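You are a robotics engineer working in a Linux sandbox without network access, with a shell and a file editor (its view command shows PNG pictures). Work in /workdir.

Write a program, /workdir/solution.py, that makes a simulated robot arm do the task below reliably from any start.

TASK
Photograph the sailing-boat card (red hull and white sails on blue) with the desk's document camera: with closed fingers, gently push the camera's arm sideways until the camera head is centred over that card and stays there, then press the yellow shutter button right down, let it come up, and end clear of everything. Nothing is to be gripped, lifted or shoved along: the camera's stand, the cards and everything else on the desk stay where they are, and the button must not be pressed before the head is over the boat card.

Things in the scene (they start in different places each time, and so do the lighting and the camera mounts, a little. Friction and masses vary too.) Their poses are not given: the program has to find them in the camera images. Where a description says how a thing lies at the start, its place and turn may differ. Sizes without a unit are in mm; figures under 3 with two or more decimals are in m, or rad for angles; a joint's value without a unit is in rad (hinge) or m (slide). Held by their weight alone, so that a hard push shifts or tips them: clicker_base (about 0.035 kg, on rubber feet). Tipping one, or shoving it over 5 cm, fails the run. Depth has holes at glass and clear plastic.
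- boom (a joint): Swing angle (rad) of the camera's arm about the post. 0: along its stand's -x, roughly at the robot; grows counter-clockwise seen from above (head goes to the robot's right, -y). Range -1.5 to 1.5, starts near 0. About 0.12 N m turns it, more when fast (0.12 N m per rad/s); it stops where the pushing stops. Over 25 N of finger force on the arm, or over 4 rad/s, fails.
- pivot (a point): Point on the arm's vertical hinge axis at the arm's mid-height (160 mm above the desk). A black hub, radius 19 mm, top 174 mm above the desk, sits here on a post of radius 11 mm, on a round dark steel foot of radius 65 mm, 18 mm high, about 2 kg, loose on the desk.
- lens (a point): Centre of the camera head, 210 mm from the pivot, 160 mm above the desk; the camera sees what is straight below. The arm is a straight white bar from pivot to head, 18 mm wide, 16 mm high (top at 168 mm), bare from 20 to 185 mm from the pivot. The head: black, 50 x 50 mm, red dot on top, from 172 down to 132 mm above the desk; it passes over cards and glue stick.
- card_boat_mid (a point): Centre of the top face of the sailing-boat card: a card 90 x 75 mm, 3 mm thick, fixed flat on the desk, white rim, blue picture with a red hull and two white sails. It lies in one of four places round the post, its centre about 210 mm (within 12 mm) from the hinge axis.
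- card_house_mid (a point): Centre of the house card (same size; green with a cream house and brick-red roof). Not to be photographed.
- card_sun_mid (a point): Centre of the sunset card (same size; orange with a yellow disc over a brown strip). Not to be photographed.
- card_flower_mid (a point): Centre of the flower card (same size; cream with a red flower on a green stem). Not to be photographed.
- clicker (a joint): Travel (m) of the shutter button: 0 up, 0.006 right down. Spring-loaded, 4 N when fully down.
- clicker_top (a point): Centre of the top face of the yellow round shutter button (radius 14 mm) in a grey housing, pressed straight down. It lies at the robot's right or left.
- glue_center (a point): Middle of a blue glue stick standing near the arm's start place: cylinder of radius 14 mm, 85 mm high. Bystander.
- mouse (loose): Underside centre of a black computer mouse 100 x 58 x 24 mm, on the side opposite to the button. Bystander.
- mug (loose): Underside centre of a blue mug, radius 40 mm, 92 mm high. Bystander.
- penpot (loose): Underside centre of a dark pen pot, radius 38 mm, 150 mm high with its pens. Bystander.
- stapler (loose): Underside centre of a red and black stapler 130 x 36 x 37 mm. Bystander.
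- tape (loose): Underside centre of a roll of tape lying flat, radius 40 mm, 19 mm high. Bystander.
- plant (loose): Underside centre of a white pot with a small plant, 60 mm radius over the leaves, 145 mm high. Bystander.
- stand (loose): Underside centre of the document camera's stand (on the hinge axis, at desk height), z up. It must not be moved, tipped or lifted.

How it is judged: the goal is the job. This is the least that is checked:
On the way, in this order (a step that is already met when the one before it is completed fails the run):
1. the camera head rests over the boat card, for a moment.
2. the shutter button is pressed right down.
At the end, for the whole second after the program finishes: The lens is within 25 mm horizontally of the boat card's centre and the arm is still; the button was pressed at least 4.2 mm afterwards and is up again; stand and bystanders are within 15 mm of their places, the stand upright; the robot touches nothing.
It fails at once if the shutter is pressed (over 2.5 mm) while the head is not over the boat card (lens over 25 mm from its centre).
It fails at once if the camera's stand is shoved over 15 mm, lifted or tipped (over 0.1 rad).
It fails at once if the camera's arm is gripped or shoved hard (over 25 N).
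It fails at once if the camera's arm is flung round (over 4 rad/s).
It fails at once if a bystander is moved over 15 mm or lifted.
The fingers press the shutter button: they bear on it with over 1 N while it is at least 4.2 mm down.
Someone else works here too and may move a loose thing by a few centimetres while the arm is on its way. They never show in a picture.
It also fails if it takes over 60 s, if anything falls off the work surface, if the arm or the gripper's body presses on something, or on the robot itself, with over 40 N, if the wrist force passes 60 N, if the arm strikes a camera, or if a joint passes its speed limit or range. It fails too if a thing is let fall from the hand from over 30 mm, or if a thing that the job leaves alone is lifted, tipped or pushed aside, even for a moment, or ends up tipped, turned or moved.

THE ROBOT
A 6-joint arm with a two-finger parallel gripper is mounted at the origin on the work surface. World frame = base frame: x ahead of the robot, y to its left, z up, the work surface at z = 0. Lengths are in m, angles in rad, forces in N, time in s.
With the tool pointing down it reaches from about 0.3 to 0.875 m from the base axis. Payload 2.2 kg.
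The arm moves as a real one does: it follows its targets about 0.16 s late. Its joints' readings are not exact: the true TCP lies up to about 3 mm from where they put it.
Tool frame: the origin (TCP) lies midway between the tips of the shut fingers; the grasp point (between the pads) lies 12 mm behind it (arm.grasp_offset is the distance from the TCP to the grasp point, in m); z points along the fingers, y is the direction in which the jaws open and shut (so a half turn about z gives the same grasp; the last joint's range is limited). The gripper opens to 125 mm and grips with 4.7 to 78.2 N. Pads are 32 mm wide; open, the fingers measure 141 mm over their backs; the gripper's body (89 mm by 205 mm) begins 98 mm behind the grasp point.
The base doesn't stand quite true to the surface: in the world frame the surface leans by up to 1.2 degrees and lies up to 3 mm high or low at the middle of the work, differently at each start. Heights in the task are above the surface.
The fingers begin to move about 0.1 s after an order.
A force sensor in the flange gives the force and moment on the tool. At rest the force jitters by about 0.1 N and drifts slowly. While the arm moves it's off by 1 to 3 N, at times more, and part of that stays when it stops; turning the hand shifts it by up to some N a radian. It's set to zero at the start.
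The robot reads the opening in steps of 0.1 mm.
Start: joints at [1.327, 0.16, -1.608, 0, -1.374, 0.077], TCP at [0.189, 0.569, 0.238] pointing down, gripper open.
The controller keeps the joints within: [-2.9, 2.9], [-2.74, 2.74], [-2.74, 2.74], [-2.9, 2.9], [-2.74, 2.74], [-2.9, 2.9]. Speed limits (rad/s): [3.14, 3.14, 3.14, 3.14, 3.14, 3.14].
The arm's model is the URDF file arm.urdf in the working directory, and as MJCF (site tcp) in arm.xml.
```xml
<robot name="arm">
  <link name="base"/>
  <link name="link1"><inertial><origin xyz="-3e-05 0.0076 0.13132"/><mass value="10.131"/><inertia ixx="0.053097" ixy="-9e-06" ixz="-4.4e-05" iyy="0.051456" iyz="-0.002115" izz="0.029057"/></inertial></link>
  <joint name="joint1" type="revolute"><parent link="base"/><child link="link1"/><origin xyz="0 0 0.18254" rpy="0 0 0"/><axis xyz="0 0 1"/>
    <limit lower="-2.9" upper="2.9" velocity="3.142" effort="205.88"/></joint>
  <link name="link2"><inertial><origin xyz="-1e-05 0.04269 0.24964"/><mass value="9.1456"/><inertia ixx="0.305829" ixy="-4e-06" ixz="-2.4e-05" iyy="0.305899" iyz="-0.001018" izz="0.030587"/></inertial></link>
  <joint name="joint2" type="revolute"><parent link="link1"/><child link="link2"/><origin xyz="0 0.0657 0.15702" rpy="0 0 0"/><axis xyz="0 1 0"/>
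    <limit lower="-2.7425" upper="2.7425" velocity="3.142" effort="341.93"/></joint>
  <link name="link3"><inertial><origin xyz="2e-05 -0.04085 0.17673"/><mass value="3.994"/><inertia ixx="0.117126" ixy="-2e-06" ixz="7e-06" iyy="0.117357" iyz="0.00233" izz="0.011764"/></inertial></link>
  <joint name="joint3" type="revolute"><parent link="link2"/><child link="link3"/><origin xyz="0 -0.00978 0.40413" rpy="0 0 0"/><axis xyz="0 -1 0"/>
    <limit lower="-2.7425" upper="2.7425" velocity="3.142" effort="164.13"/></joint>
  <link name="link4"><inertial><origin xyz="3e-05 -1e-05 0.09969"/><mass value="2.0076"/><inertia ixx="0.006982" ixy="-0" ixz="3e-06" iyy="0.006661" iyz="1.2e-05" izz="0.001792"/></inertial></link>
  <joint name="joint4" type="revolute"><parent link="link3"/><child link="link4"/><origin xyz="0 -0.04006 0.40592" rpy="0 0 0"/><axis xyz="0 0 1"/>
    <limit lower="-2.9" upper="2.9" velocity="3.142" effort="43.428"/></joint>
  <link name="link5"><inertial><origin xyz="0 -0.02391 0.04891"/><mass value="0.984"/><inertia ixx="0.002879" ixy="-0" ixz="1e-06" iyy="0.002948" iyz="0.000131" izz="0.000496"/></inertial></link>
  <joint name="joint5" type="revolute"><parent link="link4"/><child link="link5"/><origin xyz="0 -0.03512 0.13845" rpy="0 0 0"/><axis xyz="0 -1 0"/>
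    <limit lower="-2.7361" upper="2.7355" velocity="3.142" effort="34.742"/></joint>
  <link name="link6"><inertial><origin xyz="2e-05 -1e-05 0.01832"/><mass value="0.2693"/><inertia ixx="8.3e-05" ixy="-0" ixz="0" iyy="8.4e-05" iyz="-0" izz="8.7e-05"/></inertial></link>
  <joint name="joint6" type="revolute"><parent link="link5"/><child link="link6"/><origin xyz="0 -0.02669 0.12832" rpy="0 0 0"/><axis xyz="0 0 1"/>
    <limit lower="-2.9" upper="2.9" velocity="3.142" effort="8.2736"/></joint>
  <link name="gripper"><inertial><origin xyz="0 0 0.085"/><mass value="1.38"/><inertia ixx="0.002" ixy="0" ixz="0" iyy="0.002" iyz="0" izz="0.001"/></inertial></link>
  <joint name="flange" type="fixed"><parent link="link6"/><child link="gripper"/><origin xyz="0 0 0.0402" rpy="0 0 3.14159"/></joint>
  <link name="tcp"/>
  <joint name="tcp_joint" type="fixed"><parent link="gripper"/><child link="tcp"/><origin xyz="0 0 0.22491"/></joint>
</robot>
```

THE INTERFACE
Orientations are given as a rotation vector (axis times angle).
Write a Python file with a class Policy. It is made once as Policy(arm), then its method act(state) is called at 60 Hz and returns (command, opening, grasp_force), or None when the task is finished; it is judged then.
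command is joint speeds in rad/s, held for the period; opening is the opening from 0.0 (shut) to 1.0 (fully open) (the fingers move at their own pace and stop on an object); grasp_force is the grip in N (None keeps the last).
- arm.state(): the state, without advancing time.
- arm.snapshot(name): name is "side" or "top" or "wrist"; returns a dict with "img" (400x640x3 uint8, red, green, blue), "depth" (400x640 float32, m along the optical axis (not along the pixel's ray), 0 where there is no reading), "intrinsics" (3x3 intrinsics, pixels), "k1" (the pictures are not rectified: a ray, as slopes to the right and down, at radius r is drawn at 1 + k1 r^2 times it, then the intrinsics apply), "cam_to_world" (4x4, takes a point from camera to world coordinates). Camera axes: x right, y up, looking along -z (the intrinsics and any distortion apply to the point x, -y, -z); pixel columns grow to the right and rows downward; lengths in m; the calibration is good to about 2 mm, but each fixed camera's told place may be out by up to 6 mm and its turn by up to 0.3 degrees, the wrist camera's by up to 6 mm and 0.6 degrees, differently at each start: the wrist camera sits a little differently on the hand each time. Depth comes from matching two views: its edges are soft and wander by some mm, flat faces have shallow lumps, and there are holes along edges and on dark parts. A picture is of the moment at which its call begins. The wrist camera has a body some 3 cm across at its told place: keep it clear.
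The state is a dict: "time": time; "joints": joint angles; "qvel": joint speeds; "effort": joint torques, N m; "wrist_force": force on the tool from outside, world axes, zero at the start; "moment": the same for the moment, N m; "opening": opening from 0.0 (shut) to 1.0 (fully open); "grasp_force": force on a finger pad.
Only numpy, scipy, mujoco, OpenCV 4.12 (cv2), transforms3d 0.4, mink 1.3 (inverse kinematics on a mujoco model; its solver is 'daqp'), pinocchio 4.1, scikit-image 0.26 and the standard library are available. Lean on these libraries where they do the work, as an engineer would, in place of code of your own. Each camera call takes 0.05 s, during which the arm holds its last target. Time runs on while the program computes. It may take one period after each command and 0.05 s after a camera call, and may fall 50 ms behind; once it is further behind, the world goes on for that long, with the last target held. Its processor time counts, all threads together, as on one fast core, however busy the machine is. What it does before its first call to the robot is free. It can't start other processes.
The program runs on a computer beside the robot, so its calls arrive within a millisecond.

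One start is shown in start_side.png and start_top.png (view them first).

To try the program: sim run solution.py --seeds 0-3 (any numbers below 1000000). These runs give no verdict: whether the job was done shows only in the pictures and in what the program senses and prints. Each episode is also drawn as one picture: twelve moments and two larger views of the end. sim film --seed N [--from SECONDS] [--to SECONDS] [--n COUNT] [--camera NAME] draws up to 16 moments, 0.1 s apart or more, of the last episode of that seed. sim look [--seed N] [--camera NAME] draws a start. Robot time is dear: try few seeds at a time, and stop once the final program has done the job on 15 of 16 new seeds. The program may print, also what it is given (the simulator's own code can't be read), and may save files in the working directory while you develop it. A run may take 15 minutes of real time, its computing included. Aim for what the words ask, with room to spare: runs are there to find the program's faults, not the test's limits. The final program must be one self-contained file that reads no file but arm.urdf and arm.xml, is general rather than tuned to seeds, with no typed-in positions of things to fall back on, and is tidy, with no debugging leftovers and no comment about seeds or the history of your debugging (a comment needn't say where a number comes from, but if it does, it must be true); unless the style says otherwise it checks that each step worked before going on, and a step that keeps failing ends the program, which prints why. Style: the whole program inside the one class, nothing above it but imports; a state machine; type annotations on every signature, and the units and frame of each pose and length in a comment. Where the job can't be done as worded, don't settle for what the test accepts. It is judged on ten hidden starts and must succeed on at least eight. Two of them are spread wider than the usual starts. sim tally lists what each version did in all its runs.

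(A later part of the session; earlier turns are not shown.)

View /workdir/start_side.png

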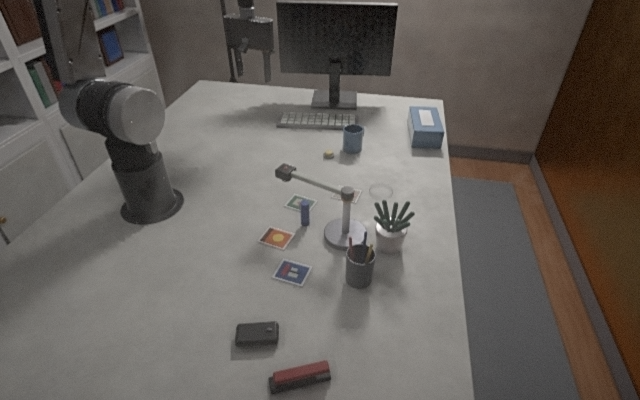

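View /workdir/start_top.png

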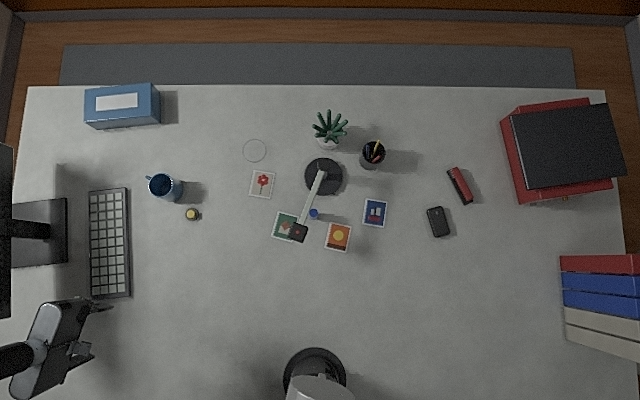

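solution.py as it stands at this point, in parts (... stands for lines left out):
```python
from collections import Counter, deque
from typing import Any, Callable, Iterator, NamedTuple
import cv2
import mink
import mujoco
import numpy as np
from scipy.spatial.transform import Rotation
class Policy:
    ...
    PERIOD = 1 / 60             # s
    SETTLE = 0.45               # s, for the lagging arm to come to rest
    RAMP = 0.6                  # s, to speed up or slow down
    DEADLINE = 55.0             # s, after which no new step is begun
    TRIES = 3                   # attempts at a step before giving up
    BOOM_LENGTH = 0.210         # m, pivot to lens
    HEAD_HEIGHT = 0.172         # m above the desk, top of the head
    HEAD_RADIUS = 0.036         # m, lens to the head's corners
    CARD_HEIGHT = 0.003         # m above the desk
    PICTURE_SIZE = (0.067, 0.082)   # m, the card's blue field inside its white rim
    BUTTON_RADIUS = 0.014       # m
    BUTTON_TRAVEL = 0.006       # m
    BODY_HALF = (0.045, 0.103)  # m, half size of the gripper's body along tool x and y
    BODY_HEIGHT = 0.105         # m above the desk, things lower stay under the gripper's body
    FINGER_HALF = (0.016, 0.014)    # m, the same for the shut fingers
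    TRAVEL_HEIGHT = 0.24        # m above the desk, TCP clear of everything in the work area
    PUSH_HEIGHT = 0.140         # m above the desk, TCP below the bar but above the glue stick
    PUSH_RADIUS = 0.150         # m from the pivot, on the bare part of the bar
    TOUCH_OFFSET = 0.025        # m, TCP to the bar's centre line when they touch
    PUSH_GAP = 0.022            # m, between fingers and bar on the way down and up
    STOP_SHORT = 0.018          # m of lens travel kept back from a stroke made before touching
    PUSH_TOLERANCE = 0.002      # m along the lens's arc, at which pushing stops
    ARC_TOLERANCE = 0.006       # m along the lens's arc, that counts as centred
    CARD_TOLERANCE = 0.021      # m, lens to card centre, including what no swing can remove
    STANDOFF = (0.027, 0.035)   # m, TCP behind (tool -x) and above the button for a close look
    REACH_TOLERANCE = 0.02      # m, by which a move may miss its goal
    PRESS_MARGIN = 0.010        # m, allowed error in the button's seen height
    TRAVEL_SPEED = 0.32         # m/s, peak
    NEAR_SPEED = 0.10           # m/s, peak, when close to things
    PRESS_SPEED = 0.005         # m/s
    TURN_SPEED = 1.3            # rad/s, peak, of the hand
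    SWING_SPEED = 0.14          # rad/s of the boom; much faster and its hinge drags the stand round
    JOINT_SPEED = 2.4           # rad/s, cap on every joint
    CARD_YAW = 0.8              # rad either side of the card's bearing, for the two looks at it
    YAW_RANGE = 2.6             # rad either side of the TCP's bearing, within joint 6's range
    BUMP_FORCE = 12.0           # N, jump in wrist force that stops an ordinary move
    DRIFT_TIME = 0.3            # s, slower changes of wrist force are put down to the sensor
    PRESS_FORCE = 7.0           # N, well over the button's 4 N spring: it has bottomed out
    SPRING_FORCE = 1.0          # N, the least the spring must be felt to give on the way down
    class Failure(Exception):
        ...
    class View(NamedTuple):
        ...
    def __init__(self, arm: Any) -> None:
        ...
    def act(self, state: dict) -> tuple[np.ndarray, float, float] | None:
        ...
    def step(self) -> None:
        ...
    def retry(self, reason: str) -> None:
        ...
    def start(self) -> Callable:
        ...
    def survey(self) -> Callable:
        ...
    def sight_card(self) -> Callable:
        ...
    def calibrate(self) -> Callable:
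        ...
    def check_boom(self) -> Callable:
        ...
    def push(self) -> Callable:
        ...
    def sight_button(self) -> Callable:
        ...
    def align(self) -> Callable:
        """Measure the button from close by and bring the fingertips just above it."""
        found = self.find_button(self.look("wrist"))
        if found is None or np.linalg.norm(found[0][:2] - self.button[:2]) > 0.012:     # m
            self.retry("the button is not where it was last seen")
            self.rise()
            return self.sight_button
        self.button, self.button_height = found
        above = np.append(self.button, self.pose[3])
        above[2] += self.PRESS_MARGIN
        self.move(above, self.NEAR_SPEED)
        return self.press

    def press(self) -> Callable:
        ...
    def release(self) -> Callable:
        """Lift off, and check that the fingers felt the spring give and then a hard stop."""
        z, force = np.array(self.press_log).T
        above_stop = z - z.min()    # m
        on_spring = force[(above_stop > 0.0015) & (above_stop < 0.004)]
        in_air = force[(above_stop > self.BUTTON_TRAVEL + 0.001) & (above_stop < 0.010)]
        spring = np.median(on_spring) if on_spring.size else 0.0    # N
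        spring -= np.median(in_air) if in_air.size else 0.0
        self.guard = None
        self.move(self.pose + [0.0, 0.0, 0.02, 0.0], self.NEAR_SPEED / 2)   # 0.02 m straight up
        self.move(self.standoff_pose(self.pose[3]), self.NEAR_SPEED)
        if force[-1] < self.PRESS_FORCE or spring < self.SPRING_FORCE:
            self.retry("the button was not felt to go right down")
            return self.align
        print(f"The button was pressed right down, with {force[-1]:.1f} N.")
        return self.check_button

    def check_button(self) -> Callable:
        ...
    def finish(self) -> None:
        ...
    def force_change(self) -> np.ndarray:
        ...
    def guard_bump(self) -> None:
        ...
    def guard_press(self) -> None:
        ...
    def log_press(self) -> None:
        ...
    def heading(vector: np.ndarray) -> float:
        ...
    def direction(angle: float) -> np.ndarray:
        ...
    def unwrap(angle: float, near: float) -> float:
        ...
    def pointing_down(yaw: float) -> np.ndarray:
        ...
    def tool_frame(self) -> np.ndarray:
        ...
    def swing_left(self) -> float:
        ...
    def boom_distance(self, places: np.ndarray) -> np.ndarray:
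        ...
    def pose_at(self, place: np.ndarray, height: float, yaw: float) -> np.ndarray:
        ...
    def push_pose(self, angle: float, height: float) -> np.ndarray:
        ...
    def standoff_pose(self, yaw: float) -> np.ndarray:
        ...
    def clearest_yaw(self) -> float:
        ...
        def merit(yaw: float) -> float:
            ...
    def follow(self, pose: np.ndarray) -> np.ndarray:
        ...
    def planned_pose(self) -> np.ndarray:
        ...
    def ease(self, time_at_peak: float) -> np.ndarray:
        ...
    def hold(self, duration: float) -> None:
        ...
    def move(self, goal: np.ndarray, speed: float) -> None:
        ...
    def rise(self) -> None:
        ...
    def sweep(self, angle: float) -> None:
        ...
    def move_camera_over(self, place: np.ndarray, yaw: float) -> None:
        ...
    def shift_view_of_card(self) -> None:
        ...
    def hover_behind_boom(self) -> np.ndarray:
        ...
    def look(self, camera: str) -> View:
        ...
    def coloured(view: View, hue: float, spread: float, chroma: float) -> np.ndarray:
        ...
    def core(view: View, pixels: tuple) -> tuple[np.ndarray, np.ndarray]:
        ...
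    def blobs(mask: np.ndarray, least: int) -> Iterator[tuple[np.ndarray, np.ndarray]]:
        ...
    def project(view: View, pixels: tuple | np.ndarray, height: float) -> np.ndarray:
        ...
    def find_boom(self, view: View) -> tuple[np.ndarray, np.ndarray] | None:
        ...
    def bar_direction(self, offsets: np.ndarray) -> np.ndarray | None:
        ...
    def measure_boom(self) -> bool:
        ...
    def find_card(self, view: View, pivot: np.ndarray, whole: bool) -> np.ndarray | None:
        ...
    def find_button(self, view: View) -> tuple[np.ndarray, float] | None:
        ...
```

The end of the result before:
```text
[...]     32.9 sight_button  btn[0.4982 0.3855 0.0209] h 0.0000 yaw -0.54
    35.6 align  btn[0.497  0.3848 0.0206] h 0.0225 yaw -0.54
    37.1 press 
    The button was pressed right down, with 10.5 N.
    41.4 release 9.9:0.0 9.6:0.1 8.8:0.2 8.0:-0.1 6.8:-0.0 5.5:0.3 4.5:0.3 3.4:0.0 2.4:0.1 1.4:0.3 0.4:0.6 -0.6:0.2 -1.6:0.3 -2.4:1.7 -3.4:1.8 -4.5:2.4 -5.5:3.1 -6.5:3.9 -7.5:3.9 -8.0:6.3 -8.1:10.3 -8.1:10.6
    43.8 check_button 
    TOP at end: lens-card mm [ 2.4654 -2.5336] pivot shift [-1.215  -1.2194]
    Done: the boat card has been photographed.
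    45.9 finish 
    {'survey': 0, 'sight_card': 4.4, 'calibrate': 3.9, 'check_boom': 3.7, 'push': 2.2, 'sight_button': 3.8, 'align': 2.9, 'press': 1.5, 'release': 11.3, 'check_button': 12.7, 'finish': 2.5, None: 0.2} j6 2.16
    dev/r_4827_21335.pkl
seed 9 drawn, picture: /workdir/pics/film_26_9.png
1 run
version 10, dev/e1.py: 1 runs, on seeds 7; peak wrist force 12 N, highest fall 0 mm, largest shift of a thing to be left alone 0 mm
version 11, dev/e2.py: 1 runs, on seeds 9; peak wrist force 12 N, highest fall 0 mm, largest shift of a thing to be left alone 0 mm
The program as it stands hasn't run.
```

```bash
cd /workdir; mv dev/r_* dev/old/; python - <<'E'
from solution import Policy
import numpy as np
p=Policy(None);rng=np.random.default_rng(0)
for d in (.09,.11,.15):
  w=[]
  for i in range(200):
    p.pivot=np.array([rng.uniform(.6,.72),rng.uniform(-.17,.17)]);s=rng.choice([-1,1]);a=np.pi-s*rng.uniform(.3,1.7);p.lens=p.pivot+.21*p.direction(a)
    p.button=np.r_[p.lens+d*p.direction(a+rng.uniform(-1,1)),.02];p.pose=np.r_[0,0,0,rng.uniform(-1.5,1.5)]
    y=p.clearest_yaw();R=p.pointing_down(y)[:2,:2]
    w.append(min(np.linalg.norm(np.maximum(abs((p.lens-c)@R)-p.BODY_HALF,0))-.036 for c in(p.button[:2],p.standoff_pose(y)[:2])))
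  print(d,np.round(np.percentile(w,[0,10,50])*1000))
E
cat solution.py
```

```text
0.09 [-36.   8.   9.]
0.11 [ 5. 28. 29.]
0.15 [55. 68. 69.]
from collections import Counter, deque
from typing import Any, Callable, Iterator, NamedTuple

import cv2
import mink
import mujoco
import numpy as np
from scipy.spatial.transform import Rotation


class Policy:
    """Swing the document camera over the boat card, then press its shutter button.

    A state machine. Each state is a method that runs with the robot at rest: it looks, checks
    the step before it, queues the next moves and returns the state to enter once they are done.

        start -> survey -> sight_card -> calibrate -> check_boom <-> push
        check_boom -> sight_button -> align -> press -> release -> check_button -> finish

    Lengths are in m, angles in rad, forces in N, times in s. A "place" is (x, y) in the world
    frame, a "height" is measured up from the desk, and a "pose" is (x, y, z, yaw) of the
    downward-pointing TCP in the world frame, yaw being the heading of the tool's x axis (the
    side that carries the wrist camera). The "boom" is the document camera's arm.
    """

    PERIOD = 1 / 60             # s
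    SETTLE = 0.45               # s, for the lagging arm to come to rest
    RAMP = 0.6                  # s, to speed up or slow down
    DEADLINE = 55.0             # s, after which no new step is begun
    TRIES = 3                   # attempts at a step before giving up

    BOOM_LENGTH = 0.210         # m, pivot to lens
    HEAD_HEIGHT = 0.172         # m above the desk, top of the head
    HEAD_RADIUS = 0.036         # m, lens to the head's corners
    CARD_HEIGHT = 0.003         # m above the desk
    PICTURE_SIZE = (0.067, 0.082)   # m, the card's blue field inside its white rim
    BUTTON_RADIUS = 0.014       # m
    BUTTON_TRAVEL = 0.006       # m
    BODY_HALF = (0.045, 0.103)  # m, half size of the gripper's body along tool x and y
    BODY_HEIGHT = 0.105         # m above the desk, things lower stay under the gripper's body
    FINGER_HALF = (0.016, 0.014)    # m, the same for the shut fingers

    TRAVEL_HEIGHT = 0.24        # m above the desk, TCP clear of everything in the work area
    PUSH_HEIGHT = 0.140         # m above the desk, TCP below the bar but above the glue stick
    PUSH_RADIUS = 0.150         # m from the pivot, on the bare part of the bar
    TOUCH_OFFSET = 0.025        # m, TCP to the bar's centre line when they touch
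    PUSH_GAP = 0.022            # m, between fingers and bar on the way down and up
    STOP_SHORT = 0.018          # m of lens travel kept back from a stroke made before touching
    PUSH_TOLERANCE = 0.002      # m along the lens's arc, at which pushing stops
    ARC_TOLERANCE = 0.006       # m along the lens's arc, that counts as centred
    CARD_TOLERANCE = 0.021      # m, lens to card centre, including what no swing can remove
    STANDOFF = (0.027, 0.035)   # m, TCP behind (tool -x) and above the button for a close look
    REACH_TOLERANCE = 0.02      # m, by which a move may miss its goal
    PRESS_MARGIN = 0.010        # m, allowed error in the button's seen height

    TRAVEL_SPEED = 0.32         # m/s, peak
    NEAR_SPEED = 0.10           # m/s, peak, when close to things
    PRESS_SPEED = 0.005         # m/s
    TURN_SPEED = 1.3            # rad/s, peak, of the hand
    SWING_SPEED = 0.14          # rad/s of the boom; much faster and its hinge drags the stand round
    JOINT_SPEED = 2.4           # rad/s, cap on every joint
    CARD_YAW = 0.8              # rad either side of the card's bearing, for the two looks at it
    YAW_RANGE = 2.6             # rad either side of the TCP's bearing, within joint 6's range

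    BUMP_FORCE = 12.0           # N, jump in wrist force that stops an ordinary move
    DRIFT_TIME = 0.3            # s, slower changes of wrist force are put down to the sensor
    PRESS_FORCE = 7.0           # N, well over the button's 4 N spring: it has bottomed out
    SPRING_FORCE = 1.0          # N, the least the spring must be felt to give on the way down

    class Failure(Exception):
        """The job cannot go on."""

    class View(NamedTuple):
        """A snapshot, measured against the desk seen in it."""
        origin: np.ndarray      # camera position, world frame, m
        rays: np.ndarray        # direction per pixel, world frame, for 1 m of depth
        places: np.ndarray      # (x, y) per pixel, world frame, m; NaN without depth
        heights: np.ndarray     # m above the desk per pixel; NaN without depth
        hue: np.ndarray         # degrees per pixel, taking the desk as white
        chroma: np.ndarray      # strength of colour per pixel, as a share of the desk's brightness
        brightness: np.ndarray  # per pixel, as a share of the desk's
        desk: np.ndarray        # (a, b, c) of the plane z = a x + b y + c, world frame, m

    def __init__(self, arm: Any) -> None:
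        self.arm = arm
        model = mujoco.MjModel.from_xml_path("arm.xml")
        self.commanded = mink.Configuration(model)
        self.measured = mink.Configuration(model)
        self.task = mink.FrameTask("tcp", "site", position_cost=1.0, orientation_cost=1.0)
        self.limits = [mink.ConfigurationLimit(model), mink.VelocityLimit(
            model, {model.joint(i).name: self.JOINT_SPEED for i in range(model.njnt)})]
        self.camera_rays: dict[str, np.ndarray] = {}    # per pixel, camera frame

        self.state: Callable | None = self.start
        self.sensed: dict = {}
        self.attempts: Counter = Counter()
        self.plan: deque = deque()          # poses still to command, one per period
        self.pose = np.zeros(4)             # the pose last commanded
        self.rest_force = np.zeros(3)       # N, world frame, the reading without contact
        self.guard: Callable | None = None  # watches the wrist force during the present moves
        self.forces: deque = deque(maxlen=4)    # N, world frame, latest readings

        self.desk = np.zeros(3)             # as View.desk
        self.obstacles = np.zeros((0, 3))   # rows of place and height, m
        self.camera_seat = np.zeros(2)      # m, wrist camera along tool x and y
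        self.camera_error = np.zeros(3)     # m, tool frame, added to its told position
        self.pivot = np.zeros(2)            # place, m
        self.lens = np.zeros(2)             # place, m
        self.card = np.zeros(2)             # place, m
        self.button = np.zeros(3)           # centre of its top, world frame, m
        self.button_height = 0.0            # m above the desk, before pressing
        self.first_yaw = 0.0                # rad, of the first look at the card
        self.side = 1.0                     # +1 to swing the boom counter-clockwise, else -1
        self.finger_angle = 0.0             # rad, world heading from the pivot to the TCP
        self.strokes = 0                    # made since the fingers last came down
        self.press_log: list = []           # rows of TCP z (world frame, m) and upward force (N)

    def act(self, state: dict) -> tuple[np.ndarray, float, float] | None:
        """One control period: run the state machine when idle, then follow the plan."""
        self.sensed = state
        self.forces.append(state["wrist_force"])
        try:
            if self.plan and self.guard is not None:
                self.guard()
            if not self.plan:
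                if self.state is None:
                    return None
                self.step()
        except self.Failure as failure:
            print(f"Giving up: {failure}.")
            self.plan.clear()
            self.guard = None
            self.rise()
            self.hold(self.SETTLE)
            self.state = None
        return self.follow(self.plan.popleft()), 0.0, 20.0

    def step(self) -> None:
        """Run the present state and enter the next."""
        if self.sensed["time"] > self.DEADLINE and self.state != self.finish:
            raise self.Failure(f"out of time at step '{self.state.__name__}'")
        tool = self.tool_frame()
        if self.state != self.start and (np.linalg.norm(tool[:3, 3] - self.pose[:3])
                                         > self.REACH_TOLERANCE):
            raise self.Failure(f"the hand did not reach its place for '{self.state.__name__}'")
        # The joints come to rest a little off their targets, so go on from where they really are.
        self.commanded.update(self.sensed["joints"])
        self.pose = np.append(tool[:3, 3], self.unwrap(self.heading(tool[:2, 0]), self.pose[3]))
        self.rest_force = np.mean(self.forces, axis=0)
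        self.guard = self.guard_bump
        self.state = self.state()
        self.hold(self.SETTLE if self.plan else self.PERIOD)

    def retry(self, reason: str) -> None:
        """Count a failed attempt, and give up when the same thing keeps failing."""
        self.attempts[reason] += 1
        if self.attempts[reason] >= self.TRIES:
            raise self.Failure(f"{reason} ({self.TRIES} tries)")
        print(f"Trying again: {reason}.")

    # ---------------------------------------------------------------- states

    def start(self) -> Callable:
        """Note where the wrist camera sits on the hand."""
        camera = np.linalg.inv(self.tool_frame()) @ self.arm.snapshot("wrist")["cam_to_world"]
        self.camera_seat = camera[:2, 3]
        return self.survey

    def survey(self) -> Callable:
        """Find everything roughly with the fixed cameras, then go to look at the card."""
        top = self.look("top")
        self.desk = top.desk
        boom, card, button = self.find_boom(top), None, self.find_button(top)
        if boom is not None:
            card = self.find_card(top, boom[0], whole=False)
        if card is None or button is None:
            side = self.look("side")
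            boom = self.find_boom(side) if boom is None else boom
            button = self.find_button(side) if button is None else button
            if boom is not None and card is None:
                card = self.find_card(side, boom[0], whole=False)
        for name, found in (("camera arm", boom), ("boat card", card), ("button", button)):
            if found is None:
                self.retry(f"the fixed cameras do not show the {name}")
                return self.survey

        (self.pivot, self.lens), self.card, self.button = boom, card, button[0]
        tall = (top.heights > 0.04) & (top.heights < self.TRAVEL_HEIGHT - 0.02)     # m
        points = np.column_stack([top.places[tall], top.heights[tall]])
        self.obstacles = points[self.boom_distance(points[:, :2]) > 0.05]   # m; the boom will move
        self.side = np.copysign(1.0, self.swing_left())
        self.move_camera_over(self.card, self.heading(self.card) + self.side * self.CARD_YAW)
        return self.sight_card

    def sight_card(self) -> Callable:
        """Measure the card from straight above, then turn the hand to measure it again."""
        card = self.find_card(self.look("wrist"), self.pivot, whole=True)
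        if card is None:
            self.retry("the wrist camera does not show the whole boat card")
            self.shift_view_of_card()
            return self.sight_card
        self.card, self.first_yaw = card, self.pose[3]
        self.move_camera_over(self.card, self.heading(self.card) - self.side * self.CARD_YAW)
        return self.calibrate

    def calibrate(self) -> Callable:
        """The card is fixed, so its seeming shift as the hand turned is the camera's error."""
        card = self.find_card(self.look("wrist"), self.pivot, whole=True)
        if card is None:
            self.retry("the wrist camera does not show the boat card a second time")
            self.shift_view_of_card()
            return self.calibrate
        first, second = (self.pointing_down(yaw)[:2, :2] for yaw in (self.first_yaw, self.pose[3]))
        error = np.linalg.solve(first - second, card - self.card)   # m, tool frame
        if np.linalg.norm(error) > 0.018:   # m
            self.retry("the two views of the boat card disagree")
            self.move_camera_over(card, self.first_yaw)
            return self.sight_card
        self.camera_error[:2] = error
        self.card = card + second @ error
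        self.hover_behind_boom()
        return self.check_boom

    def check_boom(self) -> Callable:
        """With the fingers clear, see where the head rests: go to the button, or down to push."""
        if not self.measure_boom():
            return self.check_boom
        swing = self.swing_left()
        if abs(swing) * self.BOOM_LENGTH < self.ARC_TOLERANCE:
            miss = np.linalg.norm(self.lens - self.card)
            if miss > self.CARD_TOLERANCE:
                raise self.Failure(f"the head's arc passes {miss * 1000:.0f} mm from the card")
            print(f"The head rests {miss * 1000:.1f} mm from the boat card's centre.")
            self.move_camera_over(self.button[:2], self.clearest_yaw())
            return self.sight_button

        if self.strokes:
            self.strokes = 0
            self.retry("the head is not centred after the push")
        self.side = np.copysign(1.0, swing)
        if np.linalg.norm(self.hover_behind_boom()[:2] - self.pose[:2]) > 0.03:     # m
            return self.check_boom
        self.move(self.push_pose(self.finger_angle, self.PUSH_HEIGHT), self.NEAR_SPEED)
        return self.push

    def push(self) -> Callable:
        """Swing the boom by strokes, measuring between them; back off once it is centred."""
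        if not self.measure_boom():
            return self.push
        left = self.side * self.swing_left()    # rad
        if left * self.BOOM_LENGTH < self.PUSH_TOLERANCE or self.strokes > self.TRIES:
            self.strokes = max(self.strokes, 1)
            self.sweep(-self.PUSH_GAP / self.PUSH_RADIUS)
            self.rise()
            return self.check_boom
        if self.strokes == 0:
            left += self.PUSH_GAP / self.PUSH_RADIUS - self.STOP_SHORT / self.BOOM_LENGTH
        self.sweep(left)
        self.strokes += 1
        return self.push

    def sight_button(self) -> Callable:
        """Find the button from travel height, as it may have been moved, and go down near it."""
        found = self.find_button(self.look("wrist"))
        if found is None:
            self.retry("the wrist camera does not show the button")
            found = self.find_button(self.look("top")) or self.find_button(self.look("side"))
            if found is not None:
                self.button = found[0]
            self.move_camera_over(self.button[:2], self.clearest_yaw())
            return self.sight_button
        self.button = found[0]
        standoff = self.standoff_pose(self.clearest_yaw())
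        self.move(self.pose_at(standoff[:2], self.TRAVEL_HEIGHT, standoff[3]), self.TRAVEL_SPEED)
        self.move(standoff, self.TRAVEL_SPEED / 2)
        return self.align

    def align(self) -> Callable:
        """Measure the button from close by and bring the fingertips just above it."""
< truncated lines 283-386 >
...(self) -> float:
        """Counter-clockwise swing (rad) that brings the lens nearest to the card's centre."""
        boom = self.heading(self.lens - self.pivot)
        return self.unwrap(self.heading(self.card - self.pivot), boom) - boom

    def boom_distance(self, places: np.ndarray) -> np.ndarray:
        """Distance (m) of places from the line between pivot and lens."""
        boom = self.lens - self.pivot
        share = np.clip((places - self.pivot) @ boom / (boom @ boom), 0.0, 1.0)
        return np.linalg.norm(places - self.pivot - share[:, None] * boom, axis=1)

    def pose_at(self, place: np.ndarray, height: float, yaw: float) -> np.ndarray:
        """The pose at a place and height (m), as near the yaw (rad) as joint 6 allows."""
        bearing = self.heading(place)
        yaw = np.clip(yaw, bearing - self.YAW_RANGE, bearing + self.YAW_RANGE)
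        return np.array([*place, self.desk @ [*place, 1.0] + height, yaw])

    def push_pose(self, angle: float, height: float) -> np.ndarray:
        """The pose at an angle (rad) round the pivot, the camera leading so it sees the head."""
        place = self.pivot + self.PUSH_RADIUS * self.direction(angle)
        return self.pose_at(place, height, angle + self.side * np.pi / 2)

    def standoff_pose(self, yaw: float) -> np.ndarray:
        """The pose from which the wrist camera sees the whole button past the fingertips."""
        behind, above = self.STANDOFF
        pose = self.pose_at(self.button[:2] - behind * self.direction(yaw), 0.0, yaw)
        pose[2] = self.button[2] + above
        return pose

    def clearest_yaw(self) -> float:
        """The yaw (rad) for pressing: well clear of the boom and the rest, with little turning."""
        outline = [self.HEAD_RADIUS * self.direction(a) for a in np.linspace(-np.pi, np.pi, 17)]
        boom = (np.linspace(self.pivot, self.lens, 8)[:, None] + outline).reshape(-1, 2)
        offsets = np.vstack([self.obstacles[:, :2], boom]) - self.button[:2]    # m, world axes
        reaches_body = np.append(self.obstacles[:, 2] > self.BODY_HEIGHT, np.ones(len(boom), bool))
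        near = np.linalg.norm(offsets, axis=1) < 0.25   # m
        half = np.where(reaches_body[near, None], self.BODY_HALF, self.FINGER_HALF)
        slide = np.array([self.STANDOFF[0] / 2, 0.0])   # m, tool frame, half the way to standoff

        def merit(yaw: float) -> float:
            """Clearance (m), counted up to 0.07 m, less a little for each rad turned."""
            local = offsets[near] @ self.pointing_down(yaw)[:2, :2]
            gaps = np.linalg.norm(np.maximum(np.abs(local + slide) - half - slide, 0.0), axis=1)
            return gaps.min(initial=0.07) - 0.002 * abs(yaw - self.pose[3])

        return max(self.heading(self.button) + np.linspace(-2.4, 2.4, 33), key=merit)

    # ---------------------------------------------------------------- motion

    def follow(self, pose: np.ndarray) -> np.ndarray:
        """Joint speeds (rad/s) that take the commanded joints to a pose in one period."""
        self.pose = pose
        rotation = mink.SO3.from_matrix(self.pointing_down(pose[3]))
        self.task.set_target(mink.SE3.from_rotation_and_translation(rotation, pose[:3]))
        speeds = mink.solve_ik(self.commanded, [self.task], self.PERIOD, "daqp",
                               damping=1e-4, limits=self.limits)
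        self.commanded.integrate_inplace(speeds, self.PERIOD)
        return speeds

    def planned_pose(self) -> np.ndarray:
        """The pose at which the queued moves end."""
        return self.plan[-1] if self.plan else self.pose

    def ease(self, time_at_peak: float) -> np.ndarray:
        """Smooth progress, 0 to 1 per period, of a move that would take this long (s) flat out."""
        cruise = np.ones(int(time_at_peak / self.PERIOD) + 1)
        ramp = np.hanning(round(min(self.RAMP, 0.2 + 2 * time_at_peak) / self.PERIOD))
        progress = np.cumsum(np.convolve(cruise, ramp))
        return progress / progress[-1]

    def hold(self, duration: float) -> None:
        """Queue a pause (s)."""
        self.plan.extend([self.planned_pose()] * round(duration / self.PERIOD))

    def move(self, goal: np.ndarray, speed: float) -> None:
        """Queue a straight move to a pose, at a peak speed (m/s)."""
        start = self.planned_pose()
        way = goal - start
        time = max(np.linalg.norm(way[:3]) / speed, abs(way[3]) / self.TURN_SPEED)
        self.plan.extend(start + share * way for share in self.ease(time))

    def rise(self) -> None:
        """Queue a move straight up to travel height."""
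        pose = self.planned_pose().copy()
        pose[2] = self.desk @ [*pose[:2], 1.0] + self.TRAVEL_HEIGHT
        self.move(pose, self.TRAVEL_SPEED / 2)

    def sweep(self, angle: float) -> None:
        """Queue an arc (rad) round the pivot at pushing height, positive in the way of the push."""
        start = self.unwrap(self.heading(self.planned_pose()[:2] - self.pivot), self.finger_angle)
        self.finger_angle = start + self.side * angle
        drift = self.planned_pose() - self.push_pose(start, self.PUSH_HEIGHT)
        for share in self.ease(abs(angle) / self.SWING_SPEED):
            pose = self.push_pose(start + share * self.side * angle, self.PUSH_HEIGHT)
            self.plan.append(pose + (1 - share) * drift)

    def move_camera_over(self, place: np.ndarray, yaw: float) -> None:
        """Queue a move at travel height that puts the wrist camera straight above a place."""
        place = place - self.pointing_down(yaw)[:2, :2] @ self.camera_seat
        self.move(self.pose_at(place, self.TRAVEL_HEIGHT, yaw), self.TRAVEL_SPEED)

    def shift_view_of_card(self) -> None:
        """Queue a small move away from the head, so that it hides less of the card."""
        away = self.direction(self.heading(self.card - self.lens))
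        self.move(self.pose + [*(0.03 * away), 0.0, 0.0], self.NEAR_SPEED)  # m, world frame

    def hover_behind_boom(self) -> np.ndarray:
        """Queue a move to above the spot where the push begins, and return that pose."""
        behind = np.arcsin((self.TOUCH_OFFSET + self.PUSH_GAP) / self.PUSH_RADIUS)  # rad
        self.finger_angle = self.unwrap(self.heading(self.lens - self.pivot) - self.side * behind,
                                        self.heading(self.lens) - self.side * np.pi / 2)
        hover = self.push_pose(self.finger_angle, self.TRAVEL_HEIGHT)
        self.move(hover, self.TRAVEL_SPEED)
        return hover

    # ---------------------------------------------------------------- vision

    def look(self, camera: str) -> View:
        """Take a snapshot and measure it against the desk."""
        shot = self.arm.snapshot(camera)
        depth = np.where(shot["depth"] > 0, shot["depth"], np.float32(np.nan))
        if camera not in self.camera_rays:
            pixels = np.indices(depth.shape, np.float32)[::-1].reshape(2, -1).T
            slopes = cv2.undistortPoints(pixels[:, None].copy(), shot["intrinsics"],
                                         np.array([shot["k1"], 0.0, 0.0, 0.0]))[:, 0]
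            rays = np.column_stack([slopes[:, 0], -slopes[:, 1], -np.ones(len(slopes))])
            self.camera_rays[camera] = rays.reshape(*depth.shape, 3).astype(np.float32)
        origin = shot["cam_to_world"][:3, 3]
        if camera == "wrist":
            origin = origin + self.tool_frame()[:3, :3] @ self.camera_error
        rays = cv2.transform(self.camera_rays[camera], shot["cam_to_world"][:3, :3])
        points = rays * depth[..., None] + origin.astype(np.float32)

        sample, colours = points[::5, ::5].reshape(-1, 3), shot["img"][::5, ::5].reshape(-1, 3)
        basis = np.column_stack([sample[:, :2], np.ones(len(sample))])
        in_reach = np.linalg.norm(sample[:, :2], axis=1) < 0.9  # m from the base axis
        desk = np.zeros(3)
        for band in (0.03, 0.012, 0.006, 0.003, 0.003):     # m
            on_desk = in_reach & (np.abs(sample[:, 2] - basis @ desk) < band)
            if on_desk.sum() < 200:
                raise self.Failure(f"the {camera} camera does not show the desk")
            desk = np.linalg.lstsq(basis[on_desk], sample[on_desk, 2], rcond=None)[0]

        heights = cv2.transform(points, np.array([[-desk[0], -desk[1], 1.0, -desk[2]]]))
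        balanced = shot["img"] / np.median(colours[on_desk], axis=0).astype(np.float32)
        hue, saturation, value = cv2.split(cv2.cvtColor(balanced, cv2.COLOR_RGB2HSV))
        return self.View(origin, rays, points[..., :2], heights,
                         hue, saturation * value, value, desk)

    @staticmethod
    def coloured(view: View, hue: float, spread: float, chroma: float) -> np.ndarray:
        """Mask of the pixels within a spread of a hue (degrees) and over a chroma."""
        off = np.abs(view.hue - hue)
        return ((off < spread) | (off > 360 - spread)) & (view.chroma > chroma)

    @staticmethod
    def core(view: View, pixels: tuple) -> tuple[np.ndarray, np.ndarray]:
        """Rows and columns of a patch of colour without its blurred fringe."""
        strong = view.chroma[pixels] > np.percentile(view.chroma[pixels], 90) / 2
        return pixels[0][strong], pixels[1][strong]

    @staticmethod
    def blobs(mask: np.ndarray, least: int) -> Iterator[tuple[np.ndarray, np.ndarray]]:
        """Rows and columns of each connected patch of a mask with at least so many pixels."""
        _, labels, stats, _ = cv2.connectedComponentsWithStats(mask.astype(np.uint8))
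        for label, (left, top, width, height, area) in enumerate(stats):
            if label and area >= least:
                rows, columns = np.nonzero(labels[top:top + height, left:left + width] == label)
                yield rows + top, columns + left

    @staticmethod
    def project(view: View, pixels: tuple | np.ndarray, height: float) -> np.ndarray:
        """Places (m) at which the pixels' rays pass through a height above the desk (m)."""
        normal = np.array([-view.desk[0], -view.desk[1], 1.0])
        rays = view.rays[pixels]
        depths = (view.desk[2] + height - view.origin @ normal) / (rays @ normal)
        return (view.origin[:2] + depths[:, None] * rays[:, :2]).astype(np.float32)

    def find_boom(self, view: View) -> tuple[np.ndarray, np.ndarray] | None:
        """Places of pivot and lens: a red dot amid a raised head, and a pale bar leading off it."""
        raised = np.abs(view.heights - (self.HEAD_HEIGHT - 0.004)) < 0.016  # m, head and bar tops
        pale = view.brightness > 0.45
        could_be_head = (raised | (np.isnan(view.heights) & ~pale)).ravel()
        at_head_height = self.project(view, np.ones_like(raised), self.HEAD_HEIGHT)
        red = self.coloured(view, 0.0, 25.0, 0.06) & ~(view.heights < 0.14)     # m
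        best, best_cover = None, 0.75   # share of the ring round the dot that is head
        for pixels in self.blobs(red, 4):
            dot = self.project(view, self.core(view, pixels), self.HEAD_HEIGHT)
            if np.ptp(dot, axis=0).max() > 0.035 or raised[pixels].mean() < 0.3:    # m; share
                continue
            lens = dot.mean(axis=0)
            ring = np.abs(np.linalg.norm(at_head_height - lens, axis=1) - 0.015) < 0.004    # m
            cover = could_be_head[ring].mean()
            along = self.bar_direction(view.places[raised & pale] - lens)
            if along is not None and cover > best_cover:
                best, best_cover = (lens + self.BOOM_LENGTH * along, lens), cover
        return best

    def bar_direction(self, offsets: np.ndarray) -> np.ndarray | None:
        """Unit vector from lens to pivot, if offsets from the lens (m, world axes) form a bar."""
        distances = np.linalg.norm(offsets, axis=1)
        bar = offsets[(distances > 0.04) & (distances < 0.185)]     # m, its bare part
        if len(bar) < 15:
            return None
        along = self.direction(self.heading(np.median(bar, axis=0)))
        on_line = np.abs(bar @ [-along[1], along[0]]) < 0.016   # m
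        if on_line.mean() < 0.7 or np.ptp(bar[on_line] @ along) < 0.06:     # share; m
            return None
        return self.direction(self.heading(bar[on_line].mean(axis=0)))

    def measure_boom(self) -> bool:
        """Update pivot and lens from the wrist camera; a miss counts as a failed attempt."""
        boom = self.find_boom(self.look("wrist"))
        if boom is None:
            self.retry("the wrist camera does not show the camera arm")
            return False
        self.pivot, self.lens = boom
        return True

    def find_card(self, view: View, pivot: np.ndarray, whole: bool) -> np.ndarray | None:
        """Place of the boat card: a flat blue field on the lens's arc, seen whole or in part."""
        blue = self.coloured(view, 220.0, 30.0, 0.08) & ~(view.heights > 0.02)  # m
        red = self.project(view, self.coloured(view, 345.0, 30.0, 0.09), self.CARD_HEIGHT)
        best, most = None, 0
        for pixels in self.blobs(blue, 25):
            centre, size, _ = cv2.minAreaRect(self.project(view, pixels, self.CARD_HEIGHT))
            excess = np.sort(size) - self.PICTURE_SIZE  # m
            under, over = (0.007, 0.008) if whole else (0.045, 0.02)    # m allowed
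            fits = -under < excess.min() and excess.max() < over
            flat = np.mean(view.heights[pixels] < 0.02) > 0.5   # m; share
            on_arc = abs(np.linalg.norm(centre - pivot) - self.BOOM_LENGTH) < 0.05  # m
            has_hull = np.any(np.linalg.norm(red - centre, axis=1) < 0.045)     # m
            if fits and flat and on_arc and has_hull and len(pixels[0]) > most:
                best, most = np.array(centre), len(pixels[0])
        return best

    def find_button(self, view: View) -> tuple[np.ndarray, float] | None:
        """Centre (world frame, m) and height (m) of a low yellow disc with no orange round it."""
        yellow = self.coloured(view, 52.0, 18.0, 0.12)
        orange = self.coloured(view, 20.0, 12.0, 0.2)
        best, least_error = None, 0.005     # m of radius
        for patch in self.blobs(yellow, 12):
            pixels = self.core(view, patch)
            heights = view.heights[pixels]
            heights = heights[np.isfinite(heights)]
            height = float(np.percentile(heights, 65)) if heights.size else 0.0
            if not 0.008 < height < 0.045:  # m above the desk
                continue
            disc = self.project(view, pixels, height)
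            place = disc.mean(axis=0)
            to_orange = np.linalg.norm(self.project(view, orange, height) - place, axis=1)  # m
            radii = 2 * np.sqrt(np.abs(np.linalg.eigvalsh(np.cov(disc.T))))     # m
            error = np.abs(radii - self.BUTTON_RADIUS).max()
            if error < least_error and np.sum(to_orange < 0.035) < len(disc) / 2:
                best = np.append(place, view.desk @ [*place, 1.0] + height), height
                least_error = error
        return best
```

```bash
cd /workdir; cat > dev/ed.py <<'E'
s=open('solution.py').read()
def rep(a,b):
    global s
    assert s.count(a)==1,a
    s=s.replace(a,b)
rep("STANDOFF = (0.027, 0.035)","STANDOFF = (0.022, 0.060)")
rep('''    BODY_HEIGHT = 0.105         # m above the desk, things lower stay under the gripper's body
    FINGER_HALF = (0.016, 0.014)    # m, the same for the shut fingers
''','''    FINGER_HALF = (0.038, 0.014)    # m, the same for the shut fingers with their standoff
    BODY_HEIGHT = 0.105         # m above the desk, things lower stay under the gripper's body
''')
rep('''        slide = np.array([self.STANDOFF[0] / 2, 0.0])   # m, tool frame, half the way to standoff
''','')
rep("np.abs(local + slide) - half - slide","np.abs(local) - half")
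rep("self.pointing_down(yaw)[:2, :2]\n            gaps","self.pointing_down(yaw)[:2, :2]     # m, tool frame\n            gaps")
rep('''        above = np.append(self.button, self.pose[3])
        above[2] += self.PRESS_MARGIN
        self.move(above, self.NEAR_SPEED)
''','''        self.move(self.above_button(self.STANDOFF[1]), self.NEAR_SPEED)
        self.move(self.above_button(self.PRESS_MARGIN), self.NEAR_SPEED)
''')
rep("self.move(self.pose + [0.0, 0.0, 0.02, 0.0], self.NEAR_SPEED / 2)   # 0.02 m straight up","self.move(self.above_button(self.STANDOFF[1]), self.NEAR_SPEED)")
rep('''    def standoff_pose(''','''    def above_button(self, gap: float) -> np.ndarray:
        """The pose a gap (m) straight above the button, at the present yaw."""
        return np.array([*self.button[:2], self.button[2] + gap, self.pose[3]])

    def standoff_pose(''')
rep('''        """The pose from which the wrist camera sees the whole button past the fingertips."""''','''        """A pose that shows the whole button past the fingertips, the body still above the boom."""''')
rep('''"""A pose that shows the whole button past the fingertips, the body still above the boom."""''','''"""A pose that shows the button past the fingertips, the body still above the boom."""''')
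rep('''    PRESS_MARGIN =''','''    GRIP_FORCE = 20.0           # N, holds the fingers shut
    PRESS_MARGIN =''')
rep("    GRIP_FORCE = 20.0           # N, holds the fingers shut\n","")
rep("    BUMP_FORCE =","    GRIP_FORCE = 20.0           # N, holds the fingers shut\n    BUMP_FORCE =")
rep("0.0, 20.0\n","0.0, self.GRIP_FORCE\n")
open('solution.py','w').write(s)
E
python dev/ed.py; awk 'length>100' solution.py;  python - <<'E'
from solution import Policy
import numpy as np
p=Policy(None);rng=np.random.default_rng(0)
for d in (.09,.11,.15):
  w=[]
  for i in range(200):
    p.pivot=np.array([rng.uniform(.6,.72),rng.uniform(-.17,.17)]);s=rng.choice([-1,1]);a=np.pi-s*rng.uniform(.3,1.7);p.lens=p.pivot+.21*p.direction(a)
    p.button=np.r_[p.lens+d*p.direction(a+rng.uniform(-1,1)),.02];p.pose=np.r_[0,0,0,rng.uniform(-1.5,1.5)]
    y=p.clearest_yaw();R=p.pointing_down(y)[:2,:2]
    w.append(np.linalg.norm(np.maximum(abs((p.lens-p.button[:2])@R)-p.BODY_HALF,0))-.036)
  print(d,np.round(np.percentile(w,[0,10,50])*1000))
E
sim run solution.py --seeds 100-103
```

```text
0.09 [8. 9. 9.]
0.11 [27. 29. 29.]
0.15 [67. 68. 69.]
seed 100: ran (36.37 s)
  peaks (forces smoothed over 0.04 s; joint_speed as a share of its limit): {'wrist_N': 12.35, 'joint_speed': 0.48}
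  printed:
    The head rests 1.7 mm from the boat card's centre.
    The button was pressed right down, with 11.3 N.
    Done: the boat card has been photographed.
seed 101: ran (37.77 s)
  peaks (forces smoothed over 0.04 s; joint_speed as a share of its limit): {'wrist_N': 10.55, 'joint_speed': 0.5}
  printed:
    The head rests 0.8 mm from the boat card's centre.
    The button was pressed right down, with 10.5 N.
    Done: the boat card has been photographed.
seed 102: ran (43.1 s)
  peaks (forces smoothed over 0.04 s; joint_speed as a share of its limit): {'wrist_N': 12.38, 'joint_speed': 0.57}
  printed:
    The head rests 2.3 mm from the boat card's centre.
    The button was pressed right down, with 11.8 N.
    Done: the boat card has been photographed.
seed 103: ran (45.22 s, 0.05 s of it while the program computed)
  peaks (forces smoothed over 0.04 s; joint_speed as a share of its limit): {'wrist_N': 11.52, 'joint_speed': 0.45}
  printed:
    The head rests 7.7 mm from the boat card's centre.
    The button was pressed right down, with 11.2 N.
    Done: the boat card has been photographed.
seed 100 drawn, picture: /workdir/pics/film_30_100.png
seed 101 drawn, picture: /workdir/pics/film_30_101.png
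seed 102 drawn, picture: /workdir/pics/film_30_102.png
seed 103 drawn, picture: /workdir/pics/film_30_103.png
4 run
```

```bash
cd /workdir; sim run solution.py --seeds 104-109 | grep -v -e drawn -e printed:; sim tally | tail -2
```

```text
seed 104: ran (40.65 s, 0.05 s of it while the program computed)
  peaks (forces smoothed over 0.04 s; joint_speed as a share of its limit): {'wrist_N': 12.35, 'joint_speed': 0.5}
    The head rests 6.9 mm from the boat card's centre.
    The button was pressed right down, with 10.3 N.
    Done: the boat card has been photographed.
seed 105: ran (42.37 s, 0.05 s of it while the program computed)
  peaks (forces smoothed over 0.04 s; joint_speed as a share of its limit): {'wrist_N': 11.13, 'joint_speed': 0.53}
    The head rests 3.2 mm from the boat card's centre.
    The button was pressed right down, with 9.6 N.
    Done: the boat card has been photographed.
seed 106: ran (43.23 s, 0.05 s of it while the program computed)
  peaks (forces smoothed over 0.04 s; joint_speed as a share of its limit): {'wrist_N': 10.46, 'joint_speed': 0.56}
    The head rests 4.1 mm from the boat card's centre.
    The button was pressed right down, with 10.4 N.
    Done: the boat card has been photographed.
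seed 107: ran (35.67 s, 0.05 s of it while the program computed)
  peaks (forces smoothed over 0.04 s; joint_speed as a share of its limit): {'wrist_N': 12.58, 'joint_speed': 0.46}
    The head rests 9.1 mm from the boat card's centre.
    The button was pressed right down, with 11.5 N.
    Done: the boat card has been photographed.
seed 108: ran (35.63 s)
  peaks (forces smoothed over 0.04 s; joint_speed as a share of its limit): {'wrist_N': 12.23, 'joint_speed': 0.5}
    The head rests 1.2 mm from the boat card's centre.
    The button was pressed right down, with 11.8 N.
    Done: the boat card has been photographed.
seed 109: ran (36.58 s)
  peaks (forces smoothed over 0.04 s; joint_speed as a share of its limit): {'wrist_N': 12.46, 'joint_speed': 0.48}
    The head rests 1.3 mm from the boat card's centre.
    The button was pressed right down, with 10.9 N.
    Done: the boat card has been photographed.
6 run
version 11, dev/e2.py: 1 runs, on seeds 9; peak wrist force 12 N, highest fall 0 mm, largest shift of a thing to be left alone 0 mm
version 12, solution.py as it stands: 10 runs, on seeds 100-109; peak wrist force 13 N, highest fall 0 mm, largest shift of a thing to be left alone 0 mm
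```

```bash
cd /workdir; sim run solution.py --seeds 110-115 | grep -v -e drawn -e printed:; sim tally | tail -1; python - <<'E'
import cv2,glob,numpy as np
ims=[]
for s in range(100,116):
    im=cv2.imread(glob.glob(f'pics/film_*_{s}.png')[0])[675:,600:][90:330,90:510].copy();cv2.putText(im,str(s),(4,18),0,.6,(0,255,255),2);ims.append(cv2.resize(im,None,fx=1.15,fy=1.15))
cv2.imwrite('dev/m.png',np.vstack([np.hstack(ims[i:i+4]) for i in range(0,16,4)]))
E
```

View /workdir/dev/m.png

```text
seed 110: ran (37.42 s, 0.05 s of it while the program computed)
  peaks (forces smoothed over 0.04 s; joint_speed as a share of its limit): {'wrist_N': 10.45, 'joint_speed': 0.49}
    The head rests 1.0 mm from the boat card's centre.
    The button was pressed right down, with 10.3 N.
    Done: the boat card has been photographed.
seed 111: ran (35.55 s)
  peaks (forces smoothed over 0.04 s; joint_speed as a share of its limit): {'wrist_N': 11.03, 'joint_speed': 0.47}
    The head rests 2.1 mm from the boat card's centre.
    The button was pressed right down, with 10.9 N.
    Done: the boat card has been photographed.
seed 112: ran (36.92 s)
  peaks (forces smoothed over 0.04 s; joint_speed as a share of its limit): {'wrist_N': 10.35, 'joint_speed': 0.47}
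    The head rests 1.8 mm from the boat card's centre.
    The button was pressed right down, with 10.3 N.
    Done: the boat card has been photographed.
seed 113: ran (42.73 s, 0.05 s of it while the program computed)
  peaks (forces smoothed over 0.04 s; joint_speed as a share of its limit): {'wrist_N': 12.22, 'joint_speed': 0.58}
    The head rests 6.5 mm from the boat card's centre.
    The button was pressed right down, with 11.5 N.
    Done: the boat card has been photographed.
seed 114: ran (42.93 s)
  peaks (forces smoothed over 0.04 s; joint_speed as a share of its limit): {'wrist_N': 12.28, 'joint_speed': 0.58}
    The head rests 4.8 mm from the boat card's centre.
    The button was pressed right down, with 12.3 N.
    Done: the boat card has been photographed.
seed 115: ran (39.8 s)
  peaks (forces smoothed over 0.04 s; joint_speed as a share of its limit): {'wrist_N': 11.17, 'joint_speed': 0.54}
    The head rests 1.5 mm from the boat card's centre.
    The button was pressed right down, with 10.3 N.
    Done: the boat card has been photographed.
6 run
version 12, solution.py as it stands: 16 runs, on seeds 100-115; peak wrist force 13 N, highest fall 0 mm, largest shift of a thing to be left alone 0 mm
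```

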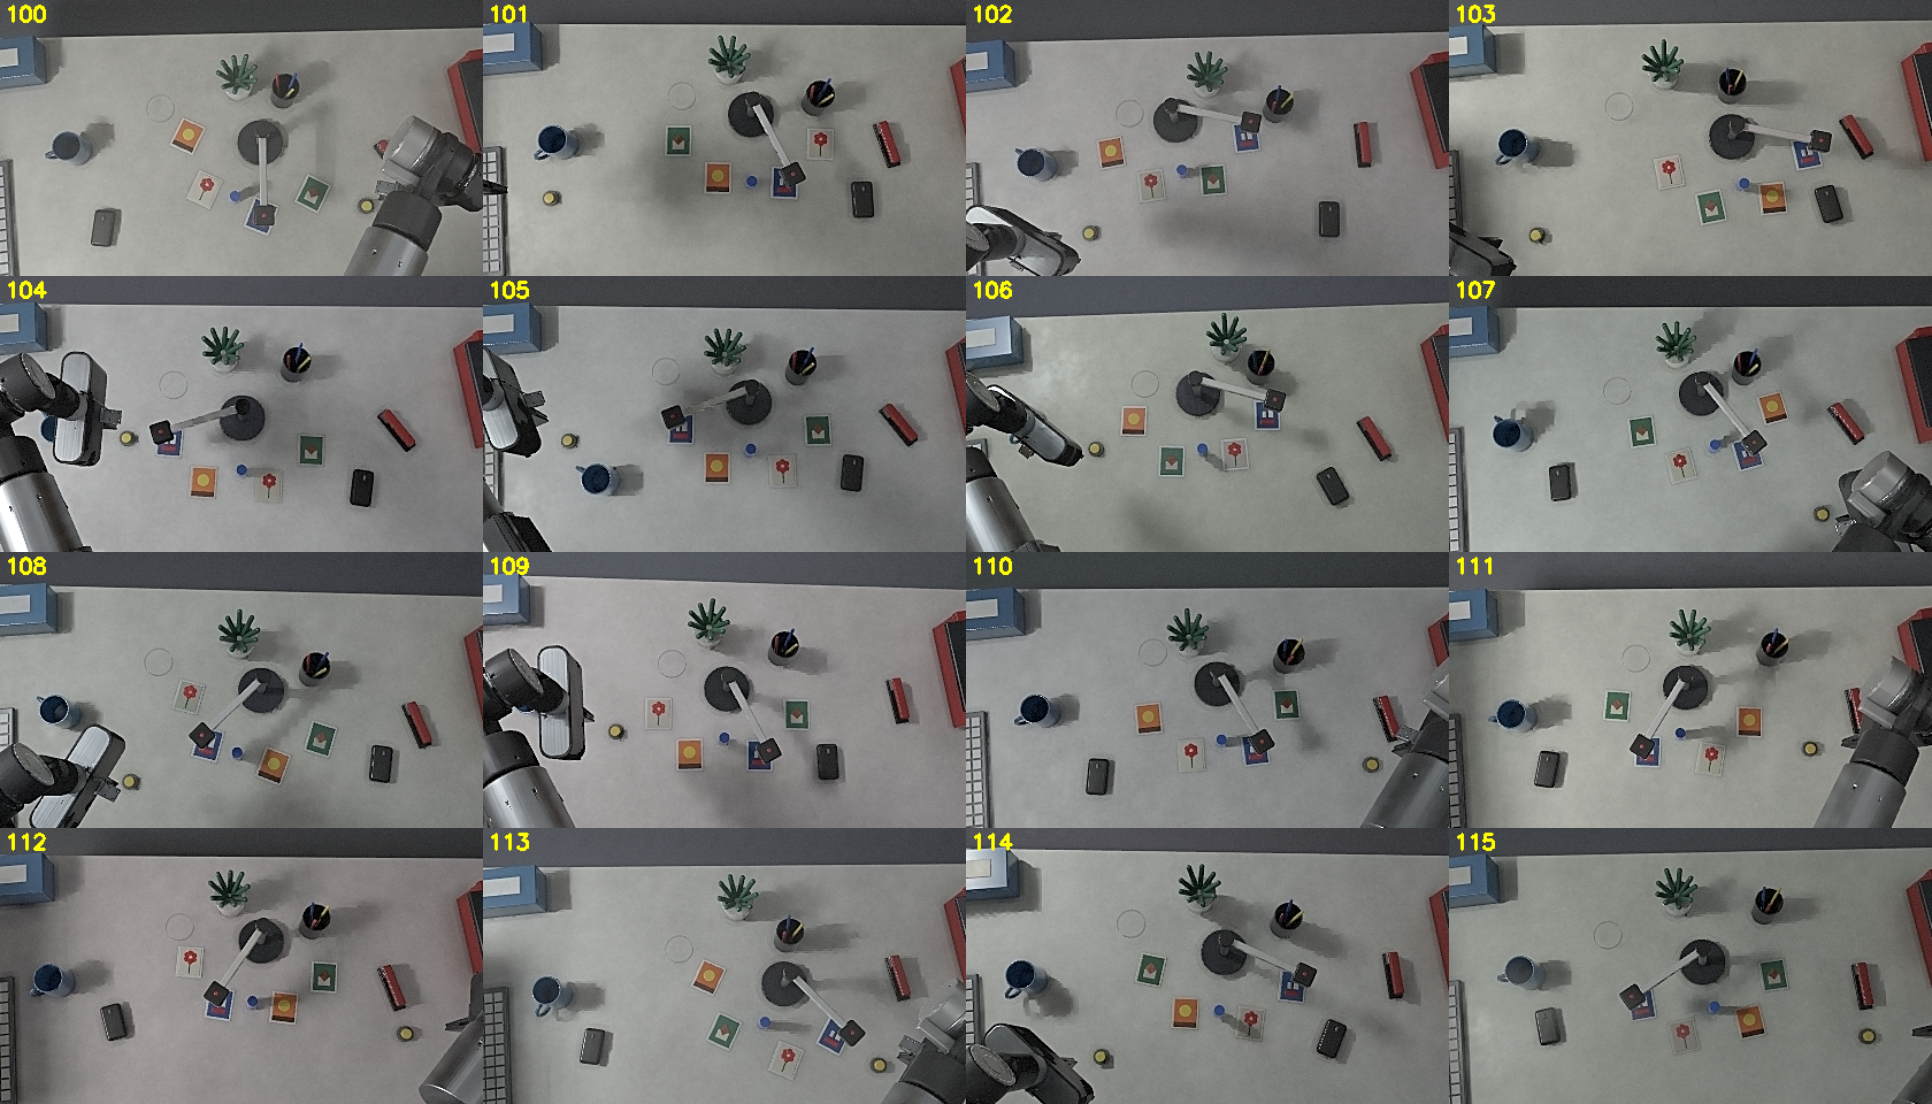

